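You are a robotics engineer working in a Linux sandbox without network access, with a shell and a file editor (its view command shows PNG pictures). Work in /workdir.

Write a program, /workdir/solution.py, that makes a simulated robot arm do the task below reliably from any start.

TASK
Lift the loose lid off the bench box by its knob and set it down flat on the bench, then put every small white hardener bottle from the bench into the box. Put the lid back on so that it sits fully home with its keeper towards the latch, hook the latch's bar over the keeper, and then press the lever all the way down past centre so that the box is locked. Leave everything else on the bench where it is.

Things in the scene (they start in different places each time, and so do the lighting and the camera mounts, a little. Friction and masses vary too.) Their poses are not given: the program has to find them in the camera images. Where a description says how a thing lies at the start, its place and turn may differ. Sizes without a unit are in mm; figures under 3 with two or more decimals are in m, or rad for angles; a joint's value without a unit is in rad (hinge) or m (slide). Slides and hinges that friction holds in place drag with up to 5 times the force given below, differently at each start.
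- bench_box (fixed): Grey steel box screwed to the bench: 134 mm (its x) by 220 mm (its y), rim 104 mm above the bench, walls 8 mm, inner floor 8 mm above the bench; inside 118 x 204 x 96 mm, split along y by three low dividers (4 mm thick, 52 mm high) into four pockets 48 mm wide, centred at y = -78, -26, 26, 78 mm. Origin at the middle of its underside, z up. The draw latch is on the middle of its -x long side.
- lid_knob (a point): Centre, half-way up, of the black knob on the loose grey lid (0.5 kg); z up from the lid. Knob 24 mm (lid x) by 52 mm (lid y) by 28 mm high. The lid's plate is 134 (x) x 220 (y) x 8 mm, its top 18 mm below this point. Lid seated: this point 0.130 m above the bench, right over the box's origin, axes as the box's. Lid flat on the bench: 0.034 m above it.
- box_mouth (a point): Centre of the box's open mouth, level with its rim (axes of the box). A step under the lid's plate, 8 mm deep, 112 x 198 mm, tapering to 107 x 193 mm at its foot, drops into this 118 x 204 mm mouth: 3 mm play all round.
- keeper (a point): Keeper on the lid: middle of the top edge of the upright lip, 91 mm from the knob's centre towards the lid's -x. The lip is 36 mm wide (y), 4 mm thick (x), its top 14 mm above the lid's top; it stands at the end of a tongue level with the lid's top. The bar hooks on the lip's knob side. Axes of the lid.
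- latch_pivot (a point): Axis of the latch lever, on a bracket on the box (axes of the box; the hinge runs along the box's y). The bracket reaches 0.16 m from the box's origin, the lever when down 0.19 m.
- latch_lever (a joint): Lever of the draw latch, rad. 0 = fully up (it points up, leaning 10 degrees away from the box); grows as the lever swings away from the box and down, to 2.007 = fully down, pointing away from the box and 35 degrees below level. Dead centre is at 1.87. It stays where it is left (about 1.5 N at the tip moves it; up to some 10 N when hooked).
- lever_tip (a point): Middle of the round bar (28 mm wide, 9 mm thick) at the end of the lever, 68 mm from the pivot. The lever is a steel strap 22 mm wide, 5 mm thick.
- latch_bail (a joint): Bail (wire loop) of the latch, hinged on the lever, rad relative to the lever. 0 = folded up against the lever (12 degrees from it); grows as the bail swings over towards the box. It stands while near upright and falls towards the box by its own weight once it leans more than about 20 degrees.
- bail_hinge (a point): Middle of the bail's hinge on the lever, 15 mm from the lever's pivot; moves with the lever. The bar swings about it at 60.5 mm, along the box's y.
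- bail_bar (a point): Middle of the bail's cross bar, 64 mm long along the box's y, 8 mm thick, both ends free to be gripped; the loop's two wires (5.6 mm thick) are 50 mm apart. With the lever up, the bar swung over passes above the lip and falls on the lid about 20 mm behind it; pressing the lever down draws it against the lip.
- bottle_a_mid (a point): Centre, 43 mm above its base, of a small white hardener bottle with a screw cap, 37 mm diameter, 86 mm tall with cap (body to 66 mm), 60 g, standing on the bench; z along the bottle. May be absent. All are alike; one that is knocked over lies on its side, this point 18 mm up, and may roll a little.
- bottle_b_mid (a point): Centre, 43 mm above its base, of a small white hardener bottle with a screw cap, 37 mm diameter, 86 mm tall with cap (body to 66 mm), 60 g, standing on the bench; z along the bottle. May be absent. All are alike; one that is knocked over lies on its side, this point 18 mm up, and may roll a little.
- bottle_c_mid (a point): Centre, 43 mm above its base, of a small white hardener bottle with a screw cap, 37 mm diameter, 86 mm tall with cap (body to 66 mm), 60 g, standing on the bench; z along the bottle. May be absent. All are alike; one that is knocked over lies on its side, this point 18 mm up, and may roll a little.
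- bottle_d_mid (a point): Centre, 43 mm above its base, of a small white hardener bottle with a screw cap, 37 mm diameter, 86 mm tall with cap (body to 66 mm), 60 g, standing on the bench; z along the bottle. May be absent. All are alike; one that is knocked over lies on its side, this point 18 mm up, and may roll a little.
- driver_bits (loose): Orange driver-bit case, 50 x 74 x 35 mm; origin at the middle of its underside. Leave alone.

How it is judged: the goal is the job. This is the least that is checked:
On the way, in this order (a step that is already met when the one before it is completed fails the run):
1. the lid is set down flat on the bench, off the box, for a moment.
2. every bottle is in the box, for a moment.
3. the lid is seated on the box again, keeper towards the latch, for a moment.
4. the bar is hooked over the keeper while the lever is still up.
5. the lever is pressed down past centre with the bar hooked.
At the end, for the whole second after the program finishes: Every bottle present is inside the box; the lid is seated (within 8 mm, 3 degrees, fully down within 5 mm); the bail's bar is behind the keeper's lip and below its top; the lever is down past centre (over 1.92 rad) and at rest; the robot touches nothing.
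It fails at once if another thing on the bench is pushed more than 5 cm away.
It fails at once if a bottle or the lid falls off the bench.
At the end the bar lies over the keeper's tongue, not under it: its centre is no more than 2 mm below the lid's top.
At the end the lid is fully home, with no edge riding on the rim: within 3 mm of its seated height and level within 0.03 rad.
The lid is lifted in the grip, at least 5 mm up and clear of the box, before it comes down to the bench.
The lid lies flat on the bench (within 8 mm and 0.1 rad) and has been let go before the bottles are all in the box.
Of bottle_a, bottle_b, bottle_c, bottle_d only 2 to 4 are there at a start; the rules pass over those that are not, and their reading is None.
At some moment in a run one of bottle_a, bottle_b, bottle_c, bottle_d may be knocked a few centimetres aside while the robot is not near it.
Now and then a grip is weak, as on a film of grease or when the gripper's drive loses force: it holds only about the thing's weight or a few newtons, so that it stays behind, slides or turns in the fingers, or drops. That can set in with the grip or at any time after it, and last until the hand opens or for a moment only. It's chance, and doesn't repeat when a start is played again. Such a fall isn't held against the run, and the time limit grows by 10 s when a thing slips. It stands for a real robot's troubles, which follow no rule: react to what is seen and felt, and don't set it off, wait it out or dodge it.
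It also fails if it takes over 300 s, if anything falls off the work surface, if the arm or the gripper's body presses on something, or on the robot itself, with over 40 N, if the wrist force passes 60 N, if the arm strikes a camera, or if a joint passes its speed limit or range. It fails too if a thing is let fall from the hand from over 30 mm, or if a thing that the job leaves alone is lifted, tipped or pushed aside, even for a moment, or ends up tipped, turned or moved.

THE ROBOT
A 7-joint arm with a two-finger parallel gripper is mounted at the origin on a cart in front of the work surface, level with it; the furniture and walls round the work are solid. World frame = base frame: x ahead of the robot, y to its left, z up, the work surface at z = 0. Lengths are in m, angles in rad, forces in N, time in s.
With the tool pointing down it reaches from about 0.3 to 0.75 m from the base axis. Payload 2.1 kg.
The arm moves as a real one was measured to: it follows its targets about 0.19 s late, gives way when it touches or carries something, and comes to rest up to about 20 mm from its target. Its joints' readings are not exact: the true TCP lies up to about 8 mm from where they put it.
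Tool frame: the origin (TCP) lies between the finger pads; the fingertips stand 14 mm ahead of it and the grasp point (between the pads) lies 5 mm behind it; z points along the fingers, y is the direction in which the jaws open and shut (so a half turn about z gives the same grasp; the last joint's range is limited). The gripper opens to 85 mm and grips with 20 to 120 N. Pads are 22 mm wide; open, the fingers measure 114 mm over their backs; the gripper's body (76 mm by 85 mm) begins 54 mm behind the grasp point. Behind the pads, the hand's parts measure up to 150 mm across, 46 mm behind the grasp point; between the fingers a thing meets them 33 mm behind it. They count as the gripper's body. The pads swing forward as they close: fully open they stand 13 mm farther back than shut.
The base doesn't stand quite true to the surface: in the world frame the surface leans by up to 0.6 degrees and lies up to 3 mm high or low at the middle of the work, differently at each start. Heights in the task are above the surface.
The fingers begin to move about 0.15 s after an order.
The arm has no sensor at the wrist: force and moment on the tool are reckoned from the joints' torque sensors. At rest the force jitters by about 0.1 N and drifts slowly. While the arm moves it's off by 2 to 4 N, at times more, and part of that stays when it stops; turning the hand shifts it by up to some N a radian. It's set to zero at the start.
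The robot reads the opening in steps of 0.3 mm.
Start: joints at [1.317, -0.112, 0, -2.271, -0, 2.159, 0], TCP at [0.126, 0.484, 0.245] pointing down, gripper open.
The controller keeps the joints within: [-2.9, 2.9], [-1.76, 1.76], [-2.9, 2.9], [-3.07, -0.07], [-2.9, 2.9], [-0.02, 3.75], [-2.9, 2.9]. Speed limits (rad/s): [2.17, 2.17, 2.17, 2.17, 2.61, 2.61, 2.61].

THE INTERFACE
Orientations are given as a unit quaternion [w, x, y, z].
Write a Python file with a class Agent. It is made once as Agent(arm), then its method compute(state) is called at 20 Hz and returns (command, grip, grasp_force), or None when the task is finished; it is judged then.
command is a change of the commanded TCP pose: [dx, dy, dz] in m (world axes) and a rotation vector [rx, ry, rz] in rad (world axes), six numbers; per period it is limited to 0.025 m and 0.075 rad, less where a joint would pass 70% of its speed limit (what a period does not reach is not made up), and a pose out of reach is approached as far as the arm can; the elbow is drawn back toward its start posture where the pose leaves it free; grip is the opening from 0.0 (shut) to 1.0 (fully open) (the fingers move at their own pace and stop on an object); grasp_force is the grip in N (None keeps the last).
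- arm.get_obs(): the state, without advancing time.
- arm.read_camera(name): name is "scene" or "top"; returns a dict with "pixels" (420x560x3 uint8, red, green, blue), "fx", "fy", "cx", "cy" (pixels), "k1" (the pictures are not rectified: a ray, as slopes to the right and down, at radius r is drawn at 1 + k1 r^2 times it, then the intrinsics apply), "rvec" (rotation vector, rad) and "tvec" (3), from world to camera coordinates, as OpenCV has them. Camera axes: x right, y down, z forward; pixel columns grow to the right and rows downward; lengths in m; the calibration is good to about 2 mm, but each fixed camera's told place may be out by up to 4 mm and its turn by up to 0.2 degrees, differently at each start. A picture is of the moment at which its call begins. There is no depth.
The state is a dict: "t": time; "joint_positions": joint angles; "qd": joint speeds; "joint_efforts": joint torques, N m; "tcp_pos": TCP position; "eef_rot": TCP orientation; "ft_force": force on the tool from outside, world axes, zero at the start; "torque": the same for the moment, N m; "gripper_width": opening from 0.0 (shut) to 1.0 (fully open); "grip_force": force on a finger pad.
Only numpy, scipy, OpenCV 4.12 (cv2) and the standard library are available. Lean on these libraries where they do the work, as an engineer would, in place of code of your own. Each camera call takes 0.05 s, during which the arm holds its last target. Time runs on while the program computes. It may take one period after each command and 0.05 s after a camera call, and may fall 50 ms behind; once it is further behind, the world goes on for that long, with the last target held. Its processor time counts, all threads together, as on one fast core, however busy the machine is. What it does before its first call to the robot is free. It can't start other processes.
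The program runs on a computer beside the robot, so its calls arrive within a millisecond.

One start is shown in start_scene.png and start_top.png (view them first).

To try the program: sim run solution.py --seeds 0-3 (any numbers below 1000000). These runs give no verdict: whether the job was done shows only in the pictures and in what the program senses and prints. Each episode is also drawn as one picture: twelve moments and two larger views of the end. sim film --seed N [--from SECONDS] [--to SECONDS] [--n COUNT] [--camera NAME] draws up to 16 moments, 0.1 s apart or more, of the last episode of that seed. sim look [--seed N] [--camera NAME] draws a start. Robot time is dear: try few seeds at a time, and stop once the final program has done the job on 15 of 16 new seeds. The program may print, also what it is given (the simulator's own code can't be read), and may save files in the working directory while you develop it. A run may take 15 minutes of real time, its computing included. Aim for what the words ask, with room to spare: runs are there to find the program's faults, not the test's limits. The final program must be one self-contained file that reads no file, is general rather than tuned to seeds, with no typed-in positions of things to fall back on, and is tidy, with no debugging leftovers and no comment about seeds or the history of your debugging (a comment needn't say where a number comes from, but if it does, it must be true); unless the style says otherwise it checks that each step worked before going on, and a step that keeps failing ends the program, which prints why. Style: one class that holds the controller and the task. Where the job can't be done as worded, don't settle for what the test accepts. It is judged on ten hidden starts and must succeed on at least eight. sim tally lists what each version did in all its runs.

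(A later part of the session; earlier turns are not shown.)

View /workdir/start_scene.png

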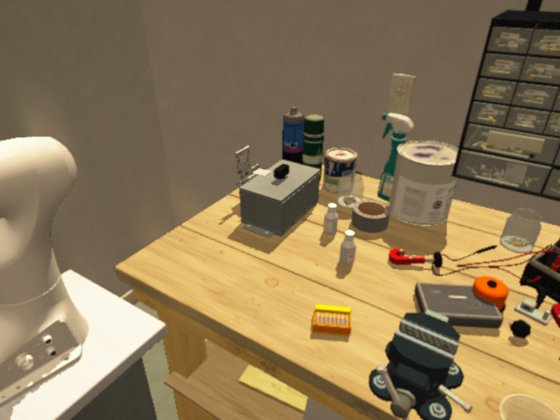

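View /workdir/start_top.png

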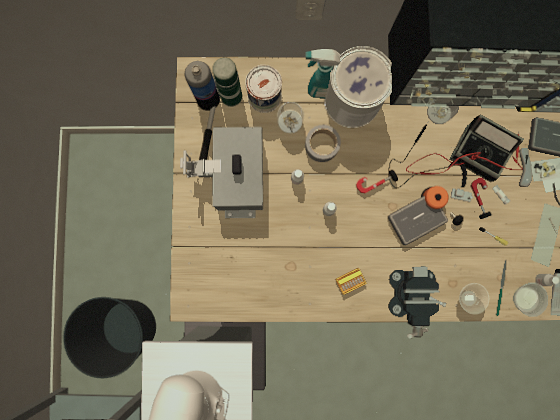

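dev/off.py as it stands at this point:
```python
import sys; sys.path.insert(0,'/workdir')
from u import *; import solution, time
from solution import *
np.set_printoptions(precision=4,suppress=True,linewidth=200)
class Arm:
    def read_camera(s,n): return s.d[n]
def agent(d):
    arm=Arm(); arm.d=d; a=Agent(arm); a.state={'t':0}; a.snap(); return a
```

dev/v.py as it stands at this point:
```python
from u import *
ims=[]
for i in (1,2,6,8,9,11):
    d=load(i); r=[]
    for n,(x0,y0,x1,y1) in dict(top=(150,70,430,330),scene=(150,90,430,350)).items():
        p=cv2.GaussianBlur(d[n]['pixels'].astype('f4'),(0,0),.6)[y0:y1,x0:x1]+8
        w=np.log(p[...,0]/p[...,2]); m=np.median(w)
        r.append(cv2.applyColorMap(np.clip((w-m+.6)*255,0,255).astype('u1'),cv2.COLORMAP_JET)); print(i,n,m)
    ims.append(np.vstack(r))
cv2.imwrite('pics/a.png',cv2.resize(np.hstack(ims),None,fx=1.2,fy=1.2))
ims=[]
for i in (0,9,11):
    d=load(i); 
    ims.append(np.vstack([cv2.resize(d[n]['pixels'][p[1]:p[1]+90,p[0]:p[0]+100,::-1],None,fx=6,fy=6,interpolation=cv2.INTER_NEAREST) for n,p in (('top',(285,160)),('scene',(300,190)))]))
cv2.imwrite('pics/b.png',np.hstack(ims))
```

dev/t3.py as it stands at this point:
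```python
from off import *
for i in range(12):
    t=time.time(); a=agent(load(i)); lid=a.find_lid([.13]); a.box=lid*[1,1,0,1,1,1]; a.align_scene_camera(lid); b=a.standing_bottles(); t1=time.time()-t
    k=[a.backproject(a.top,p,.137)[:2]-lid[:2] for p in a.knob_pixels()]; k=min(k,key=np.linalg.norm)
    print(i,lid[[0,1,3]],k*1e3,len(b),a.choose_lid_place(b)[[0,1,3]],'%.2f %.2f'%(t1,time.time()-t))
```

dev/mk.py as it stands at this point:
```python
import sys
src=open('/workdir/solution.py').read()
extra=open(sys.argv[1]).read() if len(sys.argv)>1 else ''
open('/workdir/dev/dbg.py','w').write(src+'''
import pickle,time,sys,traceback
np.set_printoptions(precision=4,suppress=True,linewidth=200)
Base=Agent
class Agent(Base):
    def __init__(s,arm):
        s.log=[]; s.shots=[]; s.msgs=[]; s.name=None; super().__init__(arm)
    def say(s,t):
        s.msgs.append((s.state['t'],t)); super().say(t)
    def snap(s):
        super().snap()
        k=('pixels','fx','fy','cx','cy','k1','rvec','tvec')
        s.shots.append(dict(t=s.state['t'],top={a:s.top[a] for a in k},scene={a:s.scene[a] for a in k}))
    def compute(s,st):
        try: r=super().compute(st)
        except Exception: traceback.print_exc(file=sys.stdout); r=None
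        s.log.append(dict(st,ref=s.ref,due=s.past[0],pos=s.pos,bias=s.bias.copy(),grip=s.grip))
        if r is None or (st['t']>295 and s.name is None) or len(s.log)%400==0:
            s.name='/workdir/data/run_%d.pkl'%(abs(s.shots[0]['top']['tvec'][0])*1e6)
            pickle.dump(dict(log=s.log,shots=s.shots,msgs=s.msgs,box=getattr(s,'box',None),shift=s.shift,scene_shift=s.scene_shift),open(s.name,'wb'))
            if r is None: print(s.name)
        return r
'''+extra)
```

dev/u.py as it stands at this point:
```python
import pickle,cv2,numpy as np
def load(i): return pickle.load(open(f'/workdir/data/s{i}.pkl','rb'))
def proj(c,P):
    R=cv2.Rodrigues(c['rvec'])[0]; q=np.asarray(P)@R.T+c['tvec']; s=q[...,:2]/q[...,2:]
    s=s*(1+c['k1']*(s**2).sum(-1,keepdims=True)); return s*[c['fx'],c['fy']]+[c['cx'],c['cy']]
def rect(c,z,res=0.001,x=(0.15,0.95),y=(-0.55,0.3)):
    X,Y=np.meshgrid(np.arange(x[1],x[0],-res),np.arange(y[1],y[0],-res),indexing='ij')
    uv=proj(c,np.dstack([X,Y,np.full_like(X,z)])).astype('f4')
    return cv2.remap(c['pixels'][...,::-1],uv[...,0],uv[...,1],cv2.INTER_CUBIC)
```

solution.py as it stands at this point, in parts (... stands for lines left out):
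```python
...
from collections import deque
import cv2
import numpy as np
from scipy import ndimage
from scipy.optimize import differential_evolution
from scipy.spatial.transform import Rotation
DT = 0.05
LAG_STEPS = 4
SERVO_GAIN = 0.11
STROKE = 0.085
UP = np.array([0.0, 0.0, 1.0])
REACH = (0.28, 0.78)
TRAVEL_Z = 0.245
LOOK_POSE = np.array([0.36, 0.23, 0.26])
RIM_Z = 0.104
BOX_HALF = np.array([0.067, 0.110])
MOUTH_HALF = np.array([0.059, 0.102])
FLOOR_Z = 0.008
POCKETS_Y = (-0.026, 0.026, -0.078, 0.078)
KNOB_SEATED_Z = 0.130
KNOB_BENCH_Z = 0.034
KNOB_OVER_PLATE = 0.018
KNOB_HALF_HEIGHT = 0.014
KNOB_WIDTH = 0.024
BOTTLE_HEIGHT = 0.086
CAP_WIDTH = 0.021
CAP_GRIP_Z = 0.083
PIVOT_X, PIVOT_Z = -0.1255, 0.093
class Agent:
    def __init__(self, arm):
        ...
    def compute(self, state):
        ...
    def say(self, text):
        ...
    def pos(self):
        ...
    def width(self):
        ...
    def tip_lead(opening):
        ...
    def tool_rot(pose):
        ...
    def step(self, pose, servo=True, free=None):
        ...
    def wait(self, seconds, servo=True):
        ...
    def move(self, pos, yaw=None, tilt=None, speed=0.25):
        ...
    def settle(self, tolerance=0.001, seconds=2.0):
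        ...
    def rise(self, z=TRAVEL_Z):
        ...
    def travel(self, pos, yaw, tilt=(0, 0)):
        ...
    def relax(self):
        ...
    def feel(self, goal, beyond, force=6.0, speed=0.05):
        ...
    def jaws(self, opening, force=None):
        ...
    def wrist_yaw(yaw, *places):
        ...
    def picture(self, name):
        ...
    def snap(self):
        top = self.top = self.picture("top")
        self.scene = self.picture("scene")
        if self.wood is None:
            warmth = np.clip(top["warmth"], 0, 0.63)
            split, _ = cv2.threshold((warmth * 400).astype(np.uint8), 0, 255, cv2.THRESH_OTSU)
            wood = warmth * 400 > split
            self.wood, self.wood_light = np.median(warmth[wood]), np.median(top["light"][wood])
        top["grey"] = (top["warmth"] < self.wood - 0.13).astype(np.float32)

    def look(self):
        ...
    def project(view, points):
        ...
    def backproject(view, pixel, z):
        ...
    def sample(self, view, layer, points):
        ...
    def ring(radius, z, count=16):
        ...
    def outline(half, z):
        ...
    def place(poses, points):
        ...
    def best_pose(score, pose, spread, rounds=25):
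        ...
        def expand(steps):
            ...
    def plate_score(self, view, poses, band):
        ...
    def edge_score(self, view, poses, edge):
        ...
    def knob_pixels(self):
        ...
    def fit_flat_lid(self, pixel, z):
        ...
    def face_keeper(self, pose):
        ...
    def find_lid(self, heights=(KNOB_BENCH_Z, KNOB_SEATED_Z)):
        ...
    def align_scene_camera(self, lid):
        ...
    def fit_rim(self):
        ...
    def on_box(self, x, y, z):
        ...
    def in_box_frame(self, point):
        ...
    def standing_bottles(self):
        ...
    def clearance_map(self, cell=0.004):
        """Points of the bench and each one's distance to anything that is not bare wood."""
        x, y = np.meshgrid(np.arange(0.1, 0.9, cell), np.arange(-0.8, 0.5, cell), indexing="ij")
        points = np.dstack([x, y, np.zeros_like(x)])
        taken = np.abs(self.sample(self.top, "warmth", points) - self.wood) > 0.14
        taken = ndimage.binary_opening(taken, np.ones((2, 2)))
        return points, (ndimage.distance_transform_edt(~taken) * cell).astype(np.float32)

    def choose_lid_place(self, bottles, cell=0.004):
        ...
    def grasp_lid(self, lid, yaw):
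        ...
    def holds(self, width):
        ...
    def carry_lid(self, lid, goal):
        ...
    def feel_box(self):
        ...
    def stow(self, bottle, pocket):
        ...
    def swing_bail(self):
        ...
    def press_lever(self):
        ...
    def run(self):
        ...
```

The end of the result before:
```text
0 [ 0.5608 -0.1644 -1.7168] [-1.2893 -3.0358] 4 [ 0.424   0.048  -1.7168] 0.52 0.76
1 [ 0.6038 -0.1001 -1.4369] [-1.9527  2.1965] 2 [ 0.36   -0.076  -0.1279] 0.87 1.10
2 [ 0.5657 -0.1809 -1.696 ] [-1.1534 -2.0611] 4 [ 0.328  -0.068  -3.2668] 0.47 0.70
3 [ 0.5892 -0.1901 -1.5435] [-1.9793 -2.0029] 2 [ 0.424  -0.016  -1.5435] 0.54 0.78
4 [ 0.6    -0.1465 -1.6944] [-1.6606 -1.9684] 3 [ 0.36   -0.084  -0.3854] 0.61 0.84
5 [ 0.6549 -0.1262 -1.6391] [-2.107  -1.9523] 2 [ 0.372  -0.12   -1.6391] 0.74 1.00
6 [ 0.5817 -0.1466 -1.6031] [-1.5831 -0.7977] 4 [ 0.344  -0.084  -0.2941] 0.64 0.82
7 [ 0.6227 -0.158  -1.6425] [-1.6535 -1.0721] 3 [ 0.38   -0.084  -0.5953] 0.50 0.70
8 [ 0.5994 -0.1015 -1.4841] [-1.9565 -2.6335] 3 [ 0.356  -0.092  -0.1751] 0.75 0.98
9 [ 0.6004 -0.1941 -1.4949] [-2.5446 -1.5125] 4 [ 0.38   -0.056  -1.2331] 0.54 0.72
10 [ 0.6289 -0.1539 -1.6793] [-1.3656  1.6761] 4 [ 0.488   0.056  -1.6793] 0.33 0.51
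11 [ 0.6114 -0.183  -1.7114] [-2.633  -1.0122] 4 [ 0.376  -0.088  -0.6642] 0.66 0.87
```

```bash
cd /workdir; cat > dev/v.py <<'E'
from off import *
ims=[]
for i in range(12):
    a=agent(load(i)); pts,room=a.clearance_map()
    w=cv2.GaussianBlur(a.sample(a.top,'warmth',pts),(0,0),1)-a.wood; l=a.sample(a.top,'light',pts)/a.wood_light
    ws=a.sample(a.scene,'warmth',pts)
    print(i,'floor',np.percentile(w[40:140,230:280],[50,95,99]),np.percentile(l[40:140,230:280],[50,95]),'wood',np.percentile(w[35:70,110:210],[1,50,99]),'scene floor',np.percentile(ws[40:140,230:280],[50,95]),np.percentile(ws[35:70,110:210],[1,50]))
    ims.append(cv2.applyColorMap(np.clip(w*600+160,0,255).astype('u1'),cv2.COLORMAP_JET)[::-1,::-1])
cv2.imwrite('pics/a.png',cv2.resize(np.vstack([np.hstack(ims[i:i+4]) for i in (0,4,8)]),None,fx=1.4,fy=1.4))
E
python3 dev/v.py
```

View /workdir/pics/a.png

```text
0 floor [-0.1266 -0.1221 -0.1194] [0.8568 0.8701] wood [-0.0151  0.0029  0.0388] scene floor [0.2021 0.2146] [0.541  0.5763]
1 floor [-0.1576 -0.1529 -0.1518] [0.845  0.8596] wood [-0.0153  0.0029  0.0397] scene floor [0.3352 0.3454] [0.7056 0.745 ]
2 floor [-0.1708 -0.1647 -0.1633] [0.8605 0.8746] wood [-0.0177  0.0021  0.0366] scene floor [0.2227 0.2329] [0.5786 0.6158]
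3 floor [-0.127  -0.1229 -0.1206] [0.8359 0.849 ] wood [-0.015   0.0027  0.039 ] scene floor [0.1899 0.2019] [0.5462 0.5836]
4 floor [-0.2915 -0.2874 -0.286 ] [0.7316 0.7443] wood [-0.0158  0.004   0.0437] scene floor [0.2665 0.281 ] [0.6132 0.6547]
5 floor [-0.3101 -0.305  -0.3033] [0.7264 0.739 ] wood [-0.0234  0.0042  0.0413] scene floor [0.2961 0.3082] [0.6098 0.6719]
6 floor [-0.2532 -0.2454 -0.2415] [0.7229 0.7378] wood [-0.0147  0.0037  0.0356] scene floor [0.1843 0.1942] [0.5365 0.573 ]
7 floor [-0.2444 -0.2391 -0.2376] [0.7645 0.779 ] wood [-0.0144  0.0045  0.0406] scene floor [0.2281 0.2441] [0.543  0.5888]
8 floor [-0.2882 -0.2832 -0.2814] [0.8416 0.8567] wood [0.0081 0.0405 0.0794] scene floor [0.3683 0.3809] [0.721  0.7637]
9 floor [-0.2505 -0.2459 -0.2443] [0.7749 0.7881] wood [-0.0162  0.0037  0.0352] scene floor [0.1991 0.2103] [0.5185 0.5702]
10 floor [-0.1251 -0.1191 -0.1174] [0.8561 0.8705] wood [-0.0153  0.0022  0.0344] scene floor [0.3092 0.3197] [0.6642 0.7043]
11 floor [-0.1563 -0.1512 -0.1488] [0.8871 0.9021] wood [-0.0185 -0.0007  0.041 ] scene floor [0.2261 0.238 ] [0.6018 0.638 ]
```

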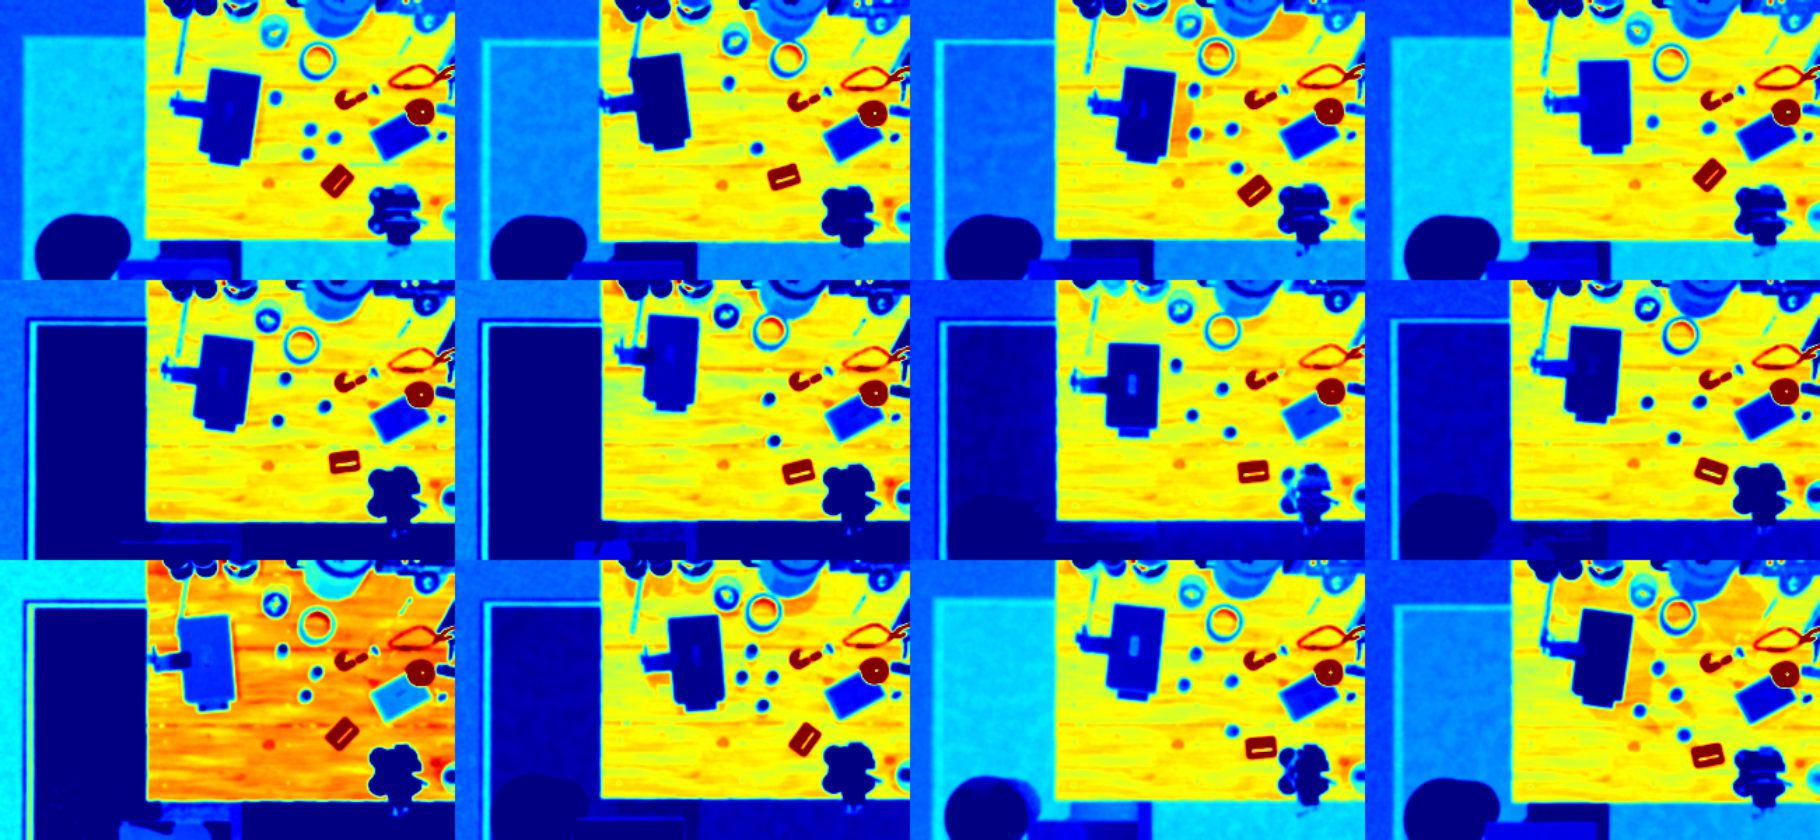

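```bash
cd /workdir; python3 - <<'E'
s=open('solution.py').read()
s=s.replace('''            warmth = np.clip(top["warmth"], 0, 0.63)
            split, _ = cv2.threshold((warmth * 400).astype(np.uint8), 0, 255, cv2.THRESH_OTSU)
            wood = warmth * 400 > split
            self.wood, self.wood_light = np.median(warmth[wood]), np.median(top["light"][wood])
''','''            wood = np.abs(top["warmth"] - np.percentile(top["warmth"], 86)) < 0.06
            self.wood, self.wood_light = np.median(top["warmth"][wood]), np.median(top["light"][wood])
''')
s=s.replace('''        taken = np.abs(self.sample(self.top, "warmth", points) - self.wood) > 0.14
''','''        above, aside = (self.sample(view, "warmth", points) for view in (self.top, self.scene))
        taken = (above < self.wood - 0.07) | (above > self.wood + 0.16)
        taken |= aside < np.median(aside[~taken]) - 0.2
''')
open('solution.py','w').write(s)
E
python3 dev/t3.py; python3 dev/mk.py; time sim run dev/dbg.py --seeds 0
```

```text
0 [ 0.5608 -0.1644 -1.7168] [-1.2893 -3.0358] 4 [ 0.344  -0.072  -0.4078] 0.45 0.68
1 [ 0.6038 -0.1001 -1.4369] [-1.9527  2.1965] 2 [ 0.36   -0.076  -0.1279] 0.81 1.02
2 [ 0.5657 -0.1809 -1.696 ] [-1.1534 -2.0611] 4 [ 0.348 -0.08  -0.387] 0.48 0.68
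3 [ 0.5892 -0.1901 -1.5435] [-1.9793 -2.0029] 2 [ 0.372  -0.088  -0.7581] 0.49 0.71
4 [ 0.6    -0.1465 -1.6944] [-1.6606 -1.9684] 3 [ 0.356  -0.084  -0.3854] 0.64 0.87
5 [ 0.6549 -0.1262 -1.6391] [-2.107  -1.9523] 2 [ 0.372  -0.088  -1.6391] 0.75 0.94
6 [ 0.5817 -0.1466 -1.6031] [-1.5831 -0.7977] 4 [ 0.34   -0.128  -0.0323] 0.62 0.83
7 [ 0.6227 -0.158  -1.6425] [-1.6535 -1.0721] 3 [ 0.376  -0.088  -0.5953] 0.79 1.01
8 [ 0.5994 -0.1015 -1.4841] [-1.9565 -2.6335] 3 [ 0.352  -0.088  -0.1751] 0.57 0.77
9 [ 0.6004 -0.1941 -1.4949] [-2.5446 -1.5125] 4 [ 0.384  -0.076  -0.9713] 0.54 0.75
10 [ 0.6289 -0.1539 -1.6793] [-1.3656  1.6761] 4 [ 0.372  -0.084  -0.6321] 0.41 0.62
11 [ 0.6114 -0.183  -1.7114] [-2.633  -1.0122] 4 [ 0.372  -0.092  -0.6642] 0.60 0.83
seed 0: ran (164.17 s, 1.93 s of it while the program computed)
  peaks (forces smoothed over 0.04 s; joint_speed as a share of its limit): {'wrist_N': 28.03, 'joint_speed': 0.64}
  printed:
      0.0 s  lid [ 0.5608 -0.1644  0.13   -1.7169  0.      0.    ] park [ 0.344 -0.072  0.034 -0.408  0.     0.   ] bottles [[ 0.612  -0.2887  0.    ]
     [ 0.5226 -0.3862  0.    ]
     [ 0.5007 -0.453   0.    ]
     [ 0.4564 -0.3792  0.    ]]
      8.2 s  plate short 0.004034797605442009
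     10.3 s  knob 0.0224 98 [-0.001  -0.0046  0.0001]
     19.3 s  lid down short 0.0012200997487497658 [0.0012 0.0008 0.0002]
     22.6 s  lid-park [ 0.0011  0.0048  0.     -0.022   0.      0.    ] rim-lid [-0.0001  0.0007  0.      0.0056  0.      0.    ]
     31.5 s  walls [np.float64(-0.0023177435640848055), np.float64(0.011052155514306931)]
     38.0 s  walls [np.float64(0.0003213832596178555), np.float64(-0.0008846064909762044)]
     38.0 s  shift [-0.0015 -0.0065  0.004 ]
     48.1 s  cap 0.0201 39
     55.2 s  bottle down short 0.0017679506500404008 [ 0.0003 -0.0249  0.0928]
     66.1 s  cap 0.0201 39
     73.4 s  bottle down short 0.0020520788982138494 [-0.0002  0.0271  0.0931]
     84.3 s  cap 0.0201 39
     91.7 s  bottle down short 0.0027476224413107986 [-0.0002 -0.0767  0.0937]
    102.2 s  cap 0.0201 39
    109.8 s  bottle down short 0.0014781418753133935 [-0.0002  0.0788  0.0925]
    120.2 s  plate short 0.00017907567245323622
    123.2 s  knob 0.0224 99 [-0.001   0.0006  0.0006]
    131.1 s  lid down short 0.0010879943356725263 [-0.0006  0.0003  0.0001]
    134.7 s  lid-box [ 0.      0.0001  0.13   -0.0055  0.      0.    ]
    160.3 s  lever short -0.0029262808475935265 [-0.1861  0.0029  0.0711]
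    /workdir/data/run_222274.pkl
seed 0 drawn, picture: /workdir/pics/film_14_0.png
1 run

real	3m51.636s
user	0m0.045s
sys	0m0.004s
```

View /workdir/pics/film_14_0.png

```bash
cd /workdir; cat > dev/shots.py <<'E'
from u import *; import sys
r=pickle.load(open(sys.argv[1],'rb')); b=r['box']
sel=[int(a) for a in sys.argv[2].split(',')] if len(sys.argv)>2 else range(len(r['shots']))
half=int(sys.argv[3]) if len(sys.argv)>3 else 60
ims=[]
for k in sel:
    s=r['shots'][k]; col=[]
    for n in ('top','scene'):
        c=proj(s[n],np.array([b[0],b[1]+(.04 if half<=60 else -.05),.1])).astype(int)
        im=cv2.resize(cv2.getRectSubPix(s[n]['pixels'],(2*half,2*half),(float(c[0]),float(c[1])))[...,::-1],(480,480),interpolation=cv2.INTER_CUBIC)
        cv2.putText(im,'%d %.1f'%(k,s['t']),(5,20),0,.6,(0,0,255),2); col.append(im)
    ims.append(np.vstack(col))
while len(ims)>4 and len(ims)%4: ims.append(ims[0]*0)
cv2.imwrite('pics/a.png',np.vstack([np.hstack(ims[i:i+4]) for i in range(0,len(ims),4)]))
E
cat > dev/lg.py <<'E'
import pickle,sys,numpy as np
from scipy.spatial.transform import Rotation as Rot
np.set_printoptions(precision=1,suppress=True,linewidth=200,sign=' ',floatmode='fixed')
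r=pickle.load(open(sys.argv[1],'rb')); b=r['box']; R=Rot.from_euler('z',-b[3])
t0,t1,n=float(sys.argv[2]),float(sys.argv[3]),int(sys.argv[4])
for l in [l for l in r['log'] if t0<=l['t']<=t1][::n]:
    print('%.2f'%l['t'],R.apply(l['pos']-b[:3])*1e3,'err',R.apply(l['pos']-l['due'][:3])*1e3,'F',R.apply(l['ft_force']),'w %.1f g %.1f'%(l['gripper_width']*85,l['grip_force']))
E
python3 dev/shots.py data/run_222274.pkl 1,3,6,7,8,9,10,0;  python3 dev/lg.py data/run_222274.pkl 137 161 4
```

View /workdir/pics/a.png

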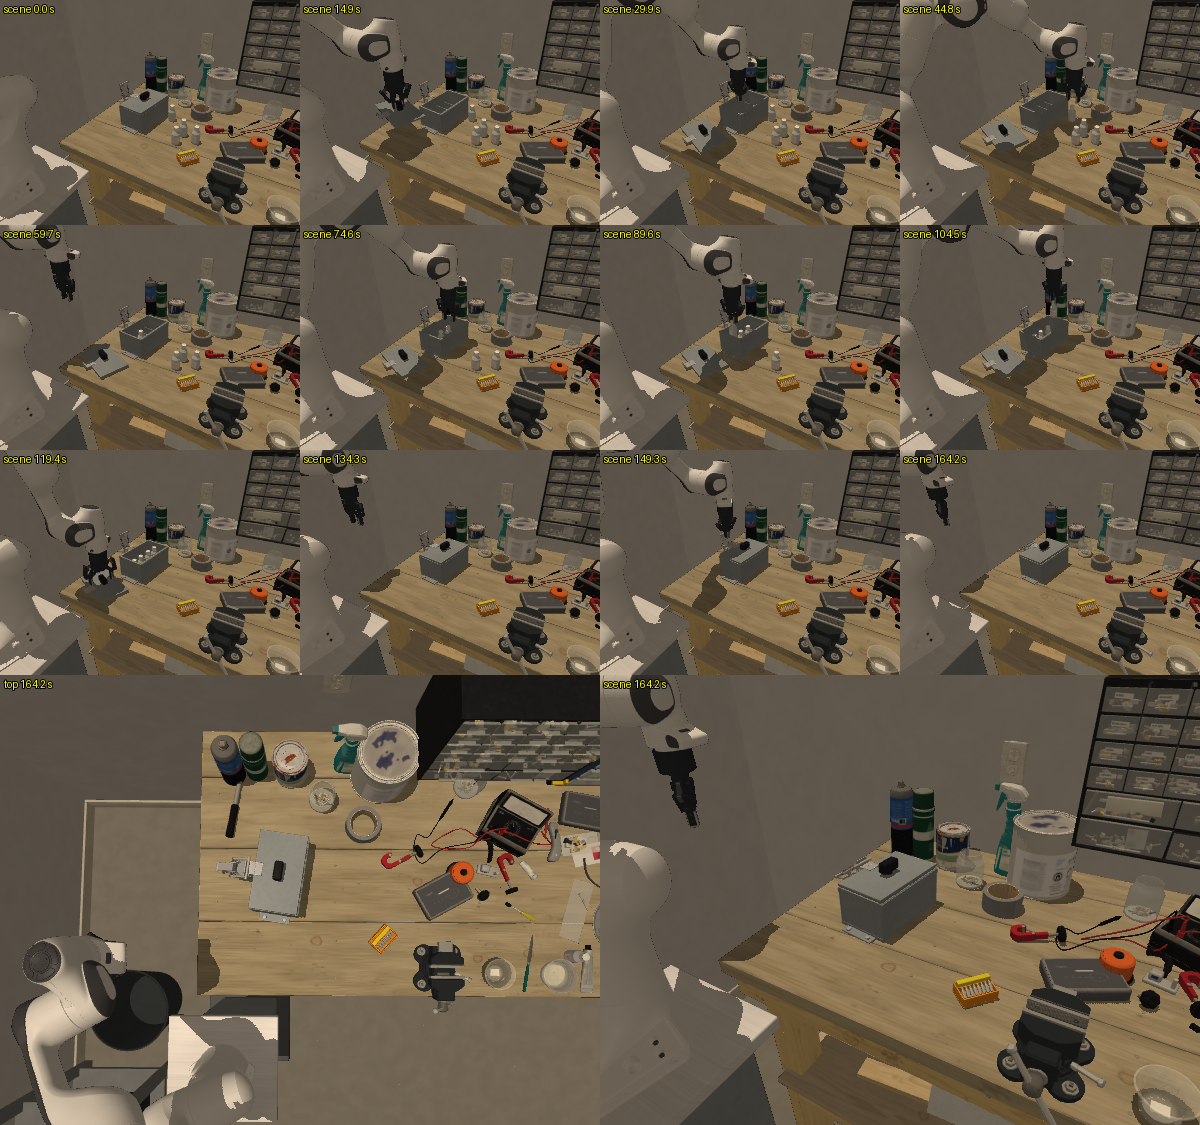

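```text
137.04 [-186.5   -2.7  241.2] err [-3.1  4.8 -4.2] F [12.4  0.8 -1.2] w 39.9 g 0.0
137.24 [-177.5    9.8  240.4] err [ 0.5  9.8 -4.6] F [13.0  1.1 -1.0] w 39.9 g 0.0
137.44 [-176.8   10.6  237.1] err [  1.2  10.6  11.0] F [12.5 -0.0  1.0] w 39.9 g 0.0
137.64 [-175.8    5.5  213.3] err [  2.2   5.5  24.5] F [13.0 -0.8 -0.1] w 39.9 g 0.0
137.84 [-175.4    2.4  171.9] err [ 2.6  2.4  9.4] F [11.9 -0.3 -0.2] w 39.9 g 0.0
138.04 [-176.6   -0.1  149.6] err [  1.4  -0.1 -11.5] F [12.7 -0.6 -1.8] w 39.9 g 0.0
138.24 [-178.3    1.6  150.1] err [ -0.3   1.6 -11.0] F [11.8 -0.3 -1.3] w 39.9 g 0.0
138.44 [-178.7    3.2  154.9] err [-0.7  3.2 -6.2] F [11.9 -1.3 -0.6] w 39.9 g 0.0
138.64 [-178.8    4.0  160.0] err [-0.8  4.0 -1.1] F [11.3 -1.2  0.0] w 39.9 g 0.0
138.84 [-178.6    2.5  161.9] err [-0.6  2.5  0.8] F [11.7 -0.2 -0.9] w 39.9 g 0.0
139.04 [-178.3    0.9  161.7] err [-0.3  0.9  0.6] F [12.3 -1.2 -0.2] w 39.9 g 0.0
139.24 [-178.2    0.1  161.2] err [-0.2  0.1  0.0] F [13.0 -0.9 -0.3] w 39.9 g 0.0
139.44 [-178.2   -0.1  161.0] err [-1.5 -0.1 -0.1] F [12.7 -0.7 -0.8] w 39.9 g 0.0
139.64 [-175.9   -0.0  160.8] err [-4.8 -0.0 -0.2] F [11.5 -0.7 -1.2] w 39.9 g 0.0
139.84 [-167.3    0.3  160.5] err [-4.8  0.3 -0.2] F [11.7 -1.6 -0.4] w 39.9 g 0.0
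140.04 [-154.3    0.5  160.3] err [-2.6  0.5 -0.1] F [10.0 -0.7 -0.5] w 39.9 g 0.0
140.24 [-141.8    0.3  160.2] err [-1.7  0.3  0.2] F [11.9 -1.3 -0.4] w 39.9 g 0.1
140.44 [-130.2   -0.3  160.0] err [-1.8 -0.3  0.3] F [11.8 -1.2 -0.3] w 39.9 g 0.0
140.64 [-119.4   -0.8  159.9] err [-1.3 -0.8  0.4] F [10.4 -1.4 -1.9] w 39.9 g 0.0
140.84 [-110.8   -1.1  159.7] err [-0.6 -1.1  0.4] F [11.3 -1.1 -1.1] w 39.9 g 0.0
141.04 [-105.3   -1.2  159.5] err [ 0.3 -1.2  0.4] F [11.7 -0.5  0.0] w 39.9 g 0.0
141.24 [-103.5   -0.9  159.3] err [ 0.3 -0.9  0.9] F [10.7 -0.7 -0.4] w 39.9 g 0.0
141.44 [-100.4   -1.1  157.5] err [-3.9 -1.1  3.8] F [12.0 -0.9 -1.4] w 39.9 g 0.0
141.64 [-90.8  -2.7 153.7] err [-4.3 -2.7  6.2] F [10.5 -1.0 -0.6] w 39.9 g 0.0
141.84 [-80.0  -4.3 149.2] err [-0.8 -4.3  6.3] F [11.7 -1.4  0.3] w 39.9 g 0.0
142.04 [-75.4  -4.1 144.3] err [ 2.6 -4.1  2.1] F [11.8  0.5 -0.9] w 39.9 g 0.0
142.24 [-75.3  -4.0 141.1] err [ 2.7 -4.0 -1.0] F [11.3 -1.2 -1.4] w 39.9 g 0.0
142.44 [-75.3  -3.9 140.5] err [ 2.7 -3.9 -1.6] F [10.4 -1.5 -0.6] w 39.9 g 0.0
142.64 [-76.2  -3.8 140.6] err [ 1.8 -3.8 -1.5] F [10.8 -1.2 -0.6] w 39.9 g 0.0
142.84 [-77.5  -2.4 141.6] err [ 0.5 -2.4 -0.5] F [11.9 -1.6 -1.4] w 39.9 g 0.0
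143.04 [-78.3  -0.5 142.2] err [-0.3 -0.5  0.1] F [12.8 -1.0 -0.6] w 39.9 g 0.0
143.24 [-78.4   0.8 142.2] err [-0.4  0.8 -1.4] F [10.7 -1.7 -0.7] w 39.9 g 0.0
143.44 [-78.4   7.1 149.9] err [ -0.4   7.1 -22.2] F [11.7 -0.3 -2.2] w 39.9 g 0.0
143.64 [-78.9  10.8 184.0] err [ -0.9  10.8 -31.0] F [10.6 -0.5 -2.6] w 39.9 g 0.0
143.84 [-79.5   8.4 235.5] err [-1.5  8.4 -8.0] F [12.4  1.3 -0.1] w 39.9 g 0.0
144.04 [-81.7   2.1 261.4] err [  4.2   9.2  16.0] F [12.7 -0.3  0.3] w 39.9 g 0.0
144.24 [-102.1  -13.4  257.0] err [ 15.0  21.6   9.9] F [12.7  1.6 -0.9] w 39.9 g 0.0
144.44 [-148.5  -51.7  249.1] err [16.0 25.6 -0.4] F [13.4  1.5 -1.3] w 39.9 g 0.0
144.64 [-208.5 -105.3  252.4] err [11.4 21.6 -0.1] F [11.1  2.7 -0.8] w 39.9 g 0.0
144.84 [-267.9 -166.3  258.9] err [  7.4  10.2   3.5] F [ 9.2  3.5 -0.3] w 39.9 g 0.0
145.04 [-314.9 -220.8  262.3] err [ 7.7 -2.0  4.3] F [ 8.6  2.6 -1.0] w 39.9 g 0.0
145.24 [-346.2 -256.1  262.5] err [ 7.6 -9.4  2.9] F [ 8.9  2.9 -1.9] w 39.9 g 0.0
145.44 [-360.0 -267.8  261.9] err [  1.7 -13.9   1.9] F [ 8.8  3.7  0.2] w 39.9 g 0.0
145.74 [-356.9 -263.0  259.7] err [  3.9 -10.0  -0.2] F [ 7.6  4.4 -0.7] w 39.9 g 0.0
145.94 [-349.5 -253.8  257.6] err [ -7.8 -20.0  -1.2] F [ 8.7  3.0  0.7] w 11.9 g 0.0
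146.14 [-322.8 -222.3  257.8] err [-19.2 -26.6   1.3] F [ 8.4  2.1 -0.4] w 0.0 g 0.0
146.34 [-274.7 -171.3  257.3] err [-20.2 -24.8   3.6] F [ 9.1  1.1 -0.8] w 0.0 g 0.0
146.54 [-219.3 -115.2  254.3] err [-16.9 -20.8   3.8] F [10.6  0.3 -1.8] w 0.0 g 0.0
146.74 [-167.6  -60.7  249.2] err [-12.4 -13.4   1.5] F [ 12.7   0.1   0.1] w 0.0 g 0.0
146.94 [-125.8  -13.8  242.5] err [-4.6 -0.6 -3.2] F [12.2 -0.2 -1.0] w 0.0 g 0.0
147.14 [-102.5   13.4  236.8] err [ 5.5 13.4 -8.2] F [14.0 -0.9  0.1] w 0.0 g 0.0
147.34 [-100.5   17.5  231.2] err [  7.5  17.5   6.3] F [11.1 -0.5  0.9] w 0.0 g 0.0
147.54 [-104.0   10.5  209.0] err [  4.0  10.5  23.6] F [12.8 -1.1  1.0] w 0.0 g 0.0
147.74 [-107.9    4.2  168.4] err [  0.1   4.2  10.9] F [10.8 -1.0 -0.6] w 0.0 g 0.0
147.94 [-108.8   -0.2  145.4] err [ -0.8  -0.2 -10.6] F [12.0 -1.4 -1.5] w 0.0 g 0.0
148.14 [-108.4    1.3  145.1] err [ -0.4   1.3 -10.9] F [12.4 -0.7 -1.6] w 0.0 g 0.0
148.34 [-107.9    3.0  149.7] err [ 0.1  3.0 -6.3] F [12.3 -1.6 -0.7] w 0.0 g 0.0
148.54 [-107.9    3.5  154.7] err [ 0.1  3.5 -1.3] F [13.4 -0.3 -1.1] w 0.0 g 0.0
148.74 [-108.3    2.1  156.7] err [-0.3  2.1  0.7] F [11.6 -0.8 -0.5] w 0.0 g 0.0
148.94 [-108.6    0.6  156.7] err [-0.6  0.6  0.7] F [11.2 -0.4  0.2] w 0.0 g 0.0
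149.14 [-108.7   -0.1  156.1] err [-0.7 -0.1  0.1] F [11.7 -1.0 -0.6] w 0.0 g 0.0
149.34 [-112.1    0.4  158.5] err [ 3.1  0.4 -3.4] F [11.1 -0.7 -0.4] w 0.0 g 0.0
149.54 [-118.7    1.0  161.5] err [ 1.9  1.0  0.2] F [13.0 -1.5 -1.4] w 0.0 g 0.0
149.74 [-123.9    0.8  161.7] err [ 2.0  0.8  1.5] F [12.8 -0.3 -0.6] w 0.0 g 0.0
149.94 [-129.3    0.5  161.7] err [ 1.8  0.5  3.1] F [14.5  0.9 -1.5] w 0.0 g 0.0
150.14 [-133.7   -0.2  161.4] err [ 2.4 -0.2  4.9] F [ 14.2   0.6   0.7] w -0.0 g 0.8
150.34 [-133.9   -0.2  161.3] err [ 6.9 -0.2  7.5] F [ 16.4   0.5   2.4] w -0.0 g 1.7
150.54 [-137.4   -1.0  159.7] err [ 7.9 -1.0  9.0] F [ 16.1   2.9   3.5] w -0.0 g 1.9
150.74 [-144.7   -2.0  155.8] err [ 4.6 -2.0  8.8] F [ 16.0   2.4   3.3] w -0.0 g 2.2
150.94 [-153.1   -1.9  150.4] err [-0.0 -1.9  7.3] F [ 13.6   1.9   4.6] w -0.0 g 2.2
151.14 [-160.2   -1.7  144.1] err [-3.9 -1.7  5.3] F [ 13.1   2.2   5.1] w -0.0 g 2.3
151.34 [-165.0   -1.6  138.3] err [-5.8 -1.6  4.2] F [ 13.0   1.6   5.2] w -0.0 g 2.3
151.54 [-167.7   -1.8  132.3] err [-6.2 -1.8  3.1] F [ 9.7 -0.5  4.9] w -0.0 g 2.3
151.74 [-168.7   -1.8  126.1] err [-5.8 -1.8  0.7] F [ 9.3 -0.6  5.7] w -0.0 g 2.4
151.94 [-168.7   -1.8  122.9] err [-5.8 -1.8 -2.5] F [ 7.6 -1.2  5.6] w -0.0 g 2.4
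152.14 [-168.7   -1.7  122.8] err [-5.8 -1.7 -4.0] F [ 8.4 -1.8  5.7] w -0.0 g 2.3
152.34 [-165.6   -1.1  123.1] err [ -2.7  -1.1 -22.3] F [10.3 -0.8 -0.9] w 0.0 g 0.0
152.54 [-160.5    2.6  130.4] err [  7.9   2.6 -19.6] F [12.3 -0.2 -1.0] w 0.0 g 0.0
152.74 [-170.3    4.4  140.4] err [13.7  4.4 -8.6] F [12.5 -1.3 -1.0] w 0.0 g 0.0
152.94 [-182.9    2.1  147.2] err [ 1.1  2.1 -1.8] F [11.1 -0.2 -0.8] w 0.0 g 0.0
153.14 [-185.4    0.5  149.7] err [-1.4  0.5  0.7] F [13.2  0.0 -1.5] w 0.0 g 0.0
153.34 [-185.2   -0.3  149.7] err [-1.2 -0.3  0.7] F [12.8 -0.4 -1.3] w 0.0 g 0.0
153.54 [-185.0   -0.7  149.6] err [-1.0 -0.7  0.6] F [11.8 -0.8 -1.7] w 0.0 g 0.0
153.74 [-184.9   -0.8  149.6] err [-0.9 -0.8  0.6] F [12.1 -0.6 -1.8] w 0.0 g 0.0
153.94 [-184.9   -0.8  149.7] err [-0.9 -0.8  0.7] F [12.1 -0.4 -1.4] w 0.0 g 0.0
154.14 [-184.9   -0.7  149.7] err [-0.9 -0.7  0.7] F [11.9 -0.3 -1.3] w 0.0 g 0.0
154.34 [-184.9   -0.7  149.7] err [-0.9 -0.7  0.7] F [12.1 -0.4 -1.6] w 0.0 g 0.0
154.54 [-184.9   -0.7  149.7] err [-0.9 -0.7  0.7] F [11.8 -0.5 -1.5] w 0.0 g 0.0
154.84 [-184.4   -0.6  149.7] err [-0.4 -0.6  0.7] F [10.7 -0.1 -1.6] w 0.0 g 0.0
155.04 [-184.2   -0.6  149.7] err [-0.2 -0.6  5.2] F [11.3 -0.7 -2.2] w 0.0 g 0.0
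155.24 [-183.8   -1.2  147.6] err [ 0.2 -1.2  9.1] F [11.2 -0.8 -0.1] w 0.0 g 0.0
155.44 [-183.3   -3.0  141.9] err [ 0.7 -3.0  9.4] F [12.6  0.7 -0.6] w 0.0 g 0.0
155.64 [-182.9   -4.7  136.0] err [ 1.1 -4.7  9.5] F [ 11.5   1.6   0.6] w 0.0 g 0.0
155.84 [-183.3   -2.7  130.9] err [ 0.7 -2.7 10.4] F [11.5  0.9 -0.7] w 0.0 g 0.0
156.04 [-183.8   -1.8  128.2] err [ 0.2 -1.8 13.7] F [12.4 -3.5  3.5] w -0.0 g 1.9
156.24 [-184.6   -1.8  125.8] err [-0.6 -1.8 17.3] F [11.7 -4.8  4.2] w -0.0 g 2.2
156.44 [-185.8   -1.4  120.0] err [-1.8 -1.4 17.5] F [10.5 -4.3  5.7] w -0.0 g 2.1
156.64 [-186.1   -0.1  113.2] err [-2.1 -0.1 16.7] F [11.8 -3.7  4.6] w -0.0 g 1.8
156.84 [-185.9    0.8  106.7] err [-1.9  0.8 16.2] F [11.0 -5.4  4.6] w -0.0 g 1.7
157.04 [-185.0    1.6  101.0] err [-1.0  1.6 16.5] F [ 9.7 -3.7  3.9] w -0.0 g 2.6
157.24 [-184.6    1.6   96.7] err [-0.6  1.6 18.2] F [10.3 -2.9  5.8] w -0.0 g 2.7
157.44 [-183.7    1.5   92.0] err [  0.3   1.5  18.7] F [10.5 -2.9  5.0] w -0.0 g 2.7
157.64 [-182.6    1.5   87.6] err [  1.4   1.5  18.5] F [11.8 -3.0  5.8] w -0.0 g 2.6
157.84 [-181.3    1.5   84.0] err [  2.7   1.5  18.8] F [13.8 -3.3  6.9] w -0.0 g 2.5
158.04 [-180.1    1.5   80.9] err [  3.9   1.5  19.7] F [14.2 -2.8  6.8] w -0.0 g 2.3
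158.24 [-180.2    2.0   77.4] err [  3.8   2.0  20.2] F [13.4 -2.6  5.7] w -0.0 g 2.2
158.44 [-180.3    2.3   75.8] err [  3.7   2.3  22.6] F [14.1 -4.2  9.0] w -0.0 g 3.6
158.64 [-180.4    2.3   75.7] err [  3.6   2.3  26.6] F [14.5 -3.9 10.3] w -0.0 g 4.2
158.84 [-180.4    2.2   75.6] err [  3.6   2.2  30.5] F [15.3 -4.7 12.8] w -0.0 g 5.0
159.04 [-180.4    2.2   75.5] err [  3.6   2.2  34.4] F [16.0 -4.9 15.8] w -0.0 g 5.8
159.24 [-180.5    2.1   75.4] err [  3.5   2.1  38.3] F [16.9 -5.5 17.9] w -0.0 g 6.5
159.44 [-180.5    2.1   75.3] err [  3.5   2.1  42.1] F [17.5 -5.6 20.3] w -0.0 g 7.2
159.64 [-180.6    2.0   75.2] err [  3.4   2.0  46.0] F [18.2 -5.8 22.7] w -0.0 g 7.9
159.84 [-180.6    2.0   75.1] err [  3.4   2.0  49.9] F [19.1 -6.2 24.8] w -0.0 g 8.5
160.04 [-182.3    2.3   73.8] err [  1.7   2.3  52.6] F [18.0 -4.0 24.4] w -0.0 g 9.1
160.24 [-186.0    2.9   71.1] err [-2.0  2.9 54.0] F [17.3 -2.9 28.4] w -0.0 g 9.8
160.44 [-186.1    3.0   71.2] err [-0.0  0.1  0.1] F [17.3 -2.7 27.2] w -0.0 g 9.6
160.64 [-192.2   -0.7   74.3] err [ -6.1  -3.6 -18.7] F [11.9 -1.0 -2.8] w 0.0 g 0.0
160.84 [-196.4    1.5  111.0] err [-10.3  -1.5 -32.6] F [12.2 -0.9 -3.1] w 0.0 g 0.0
```

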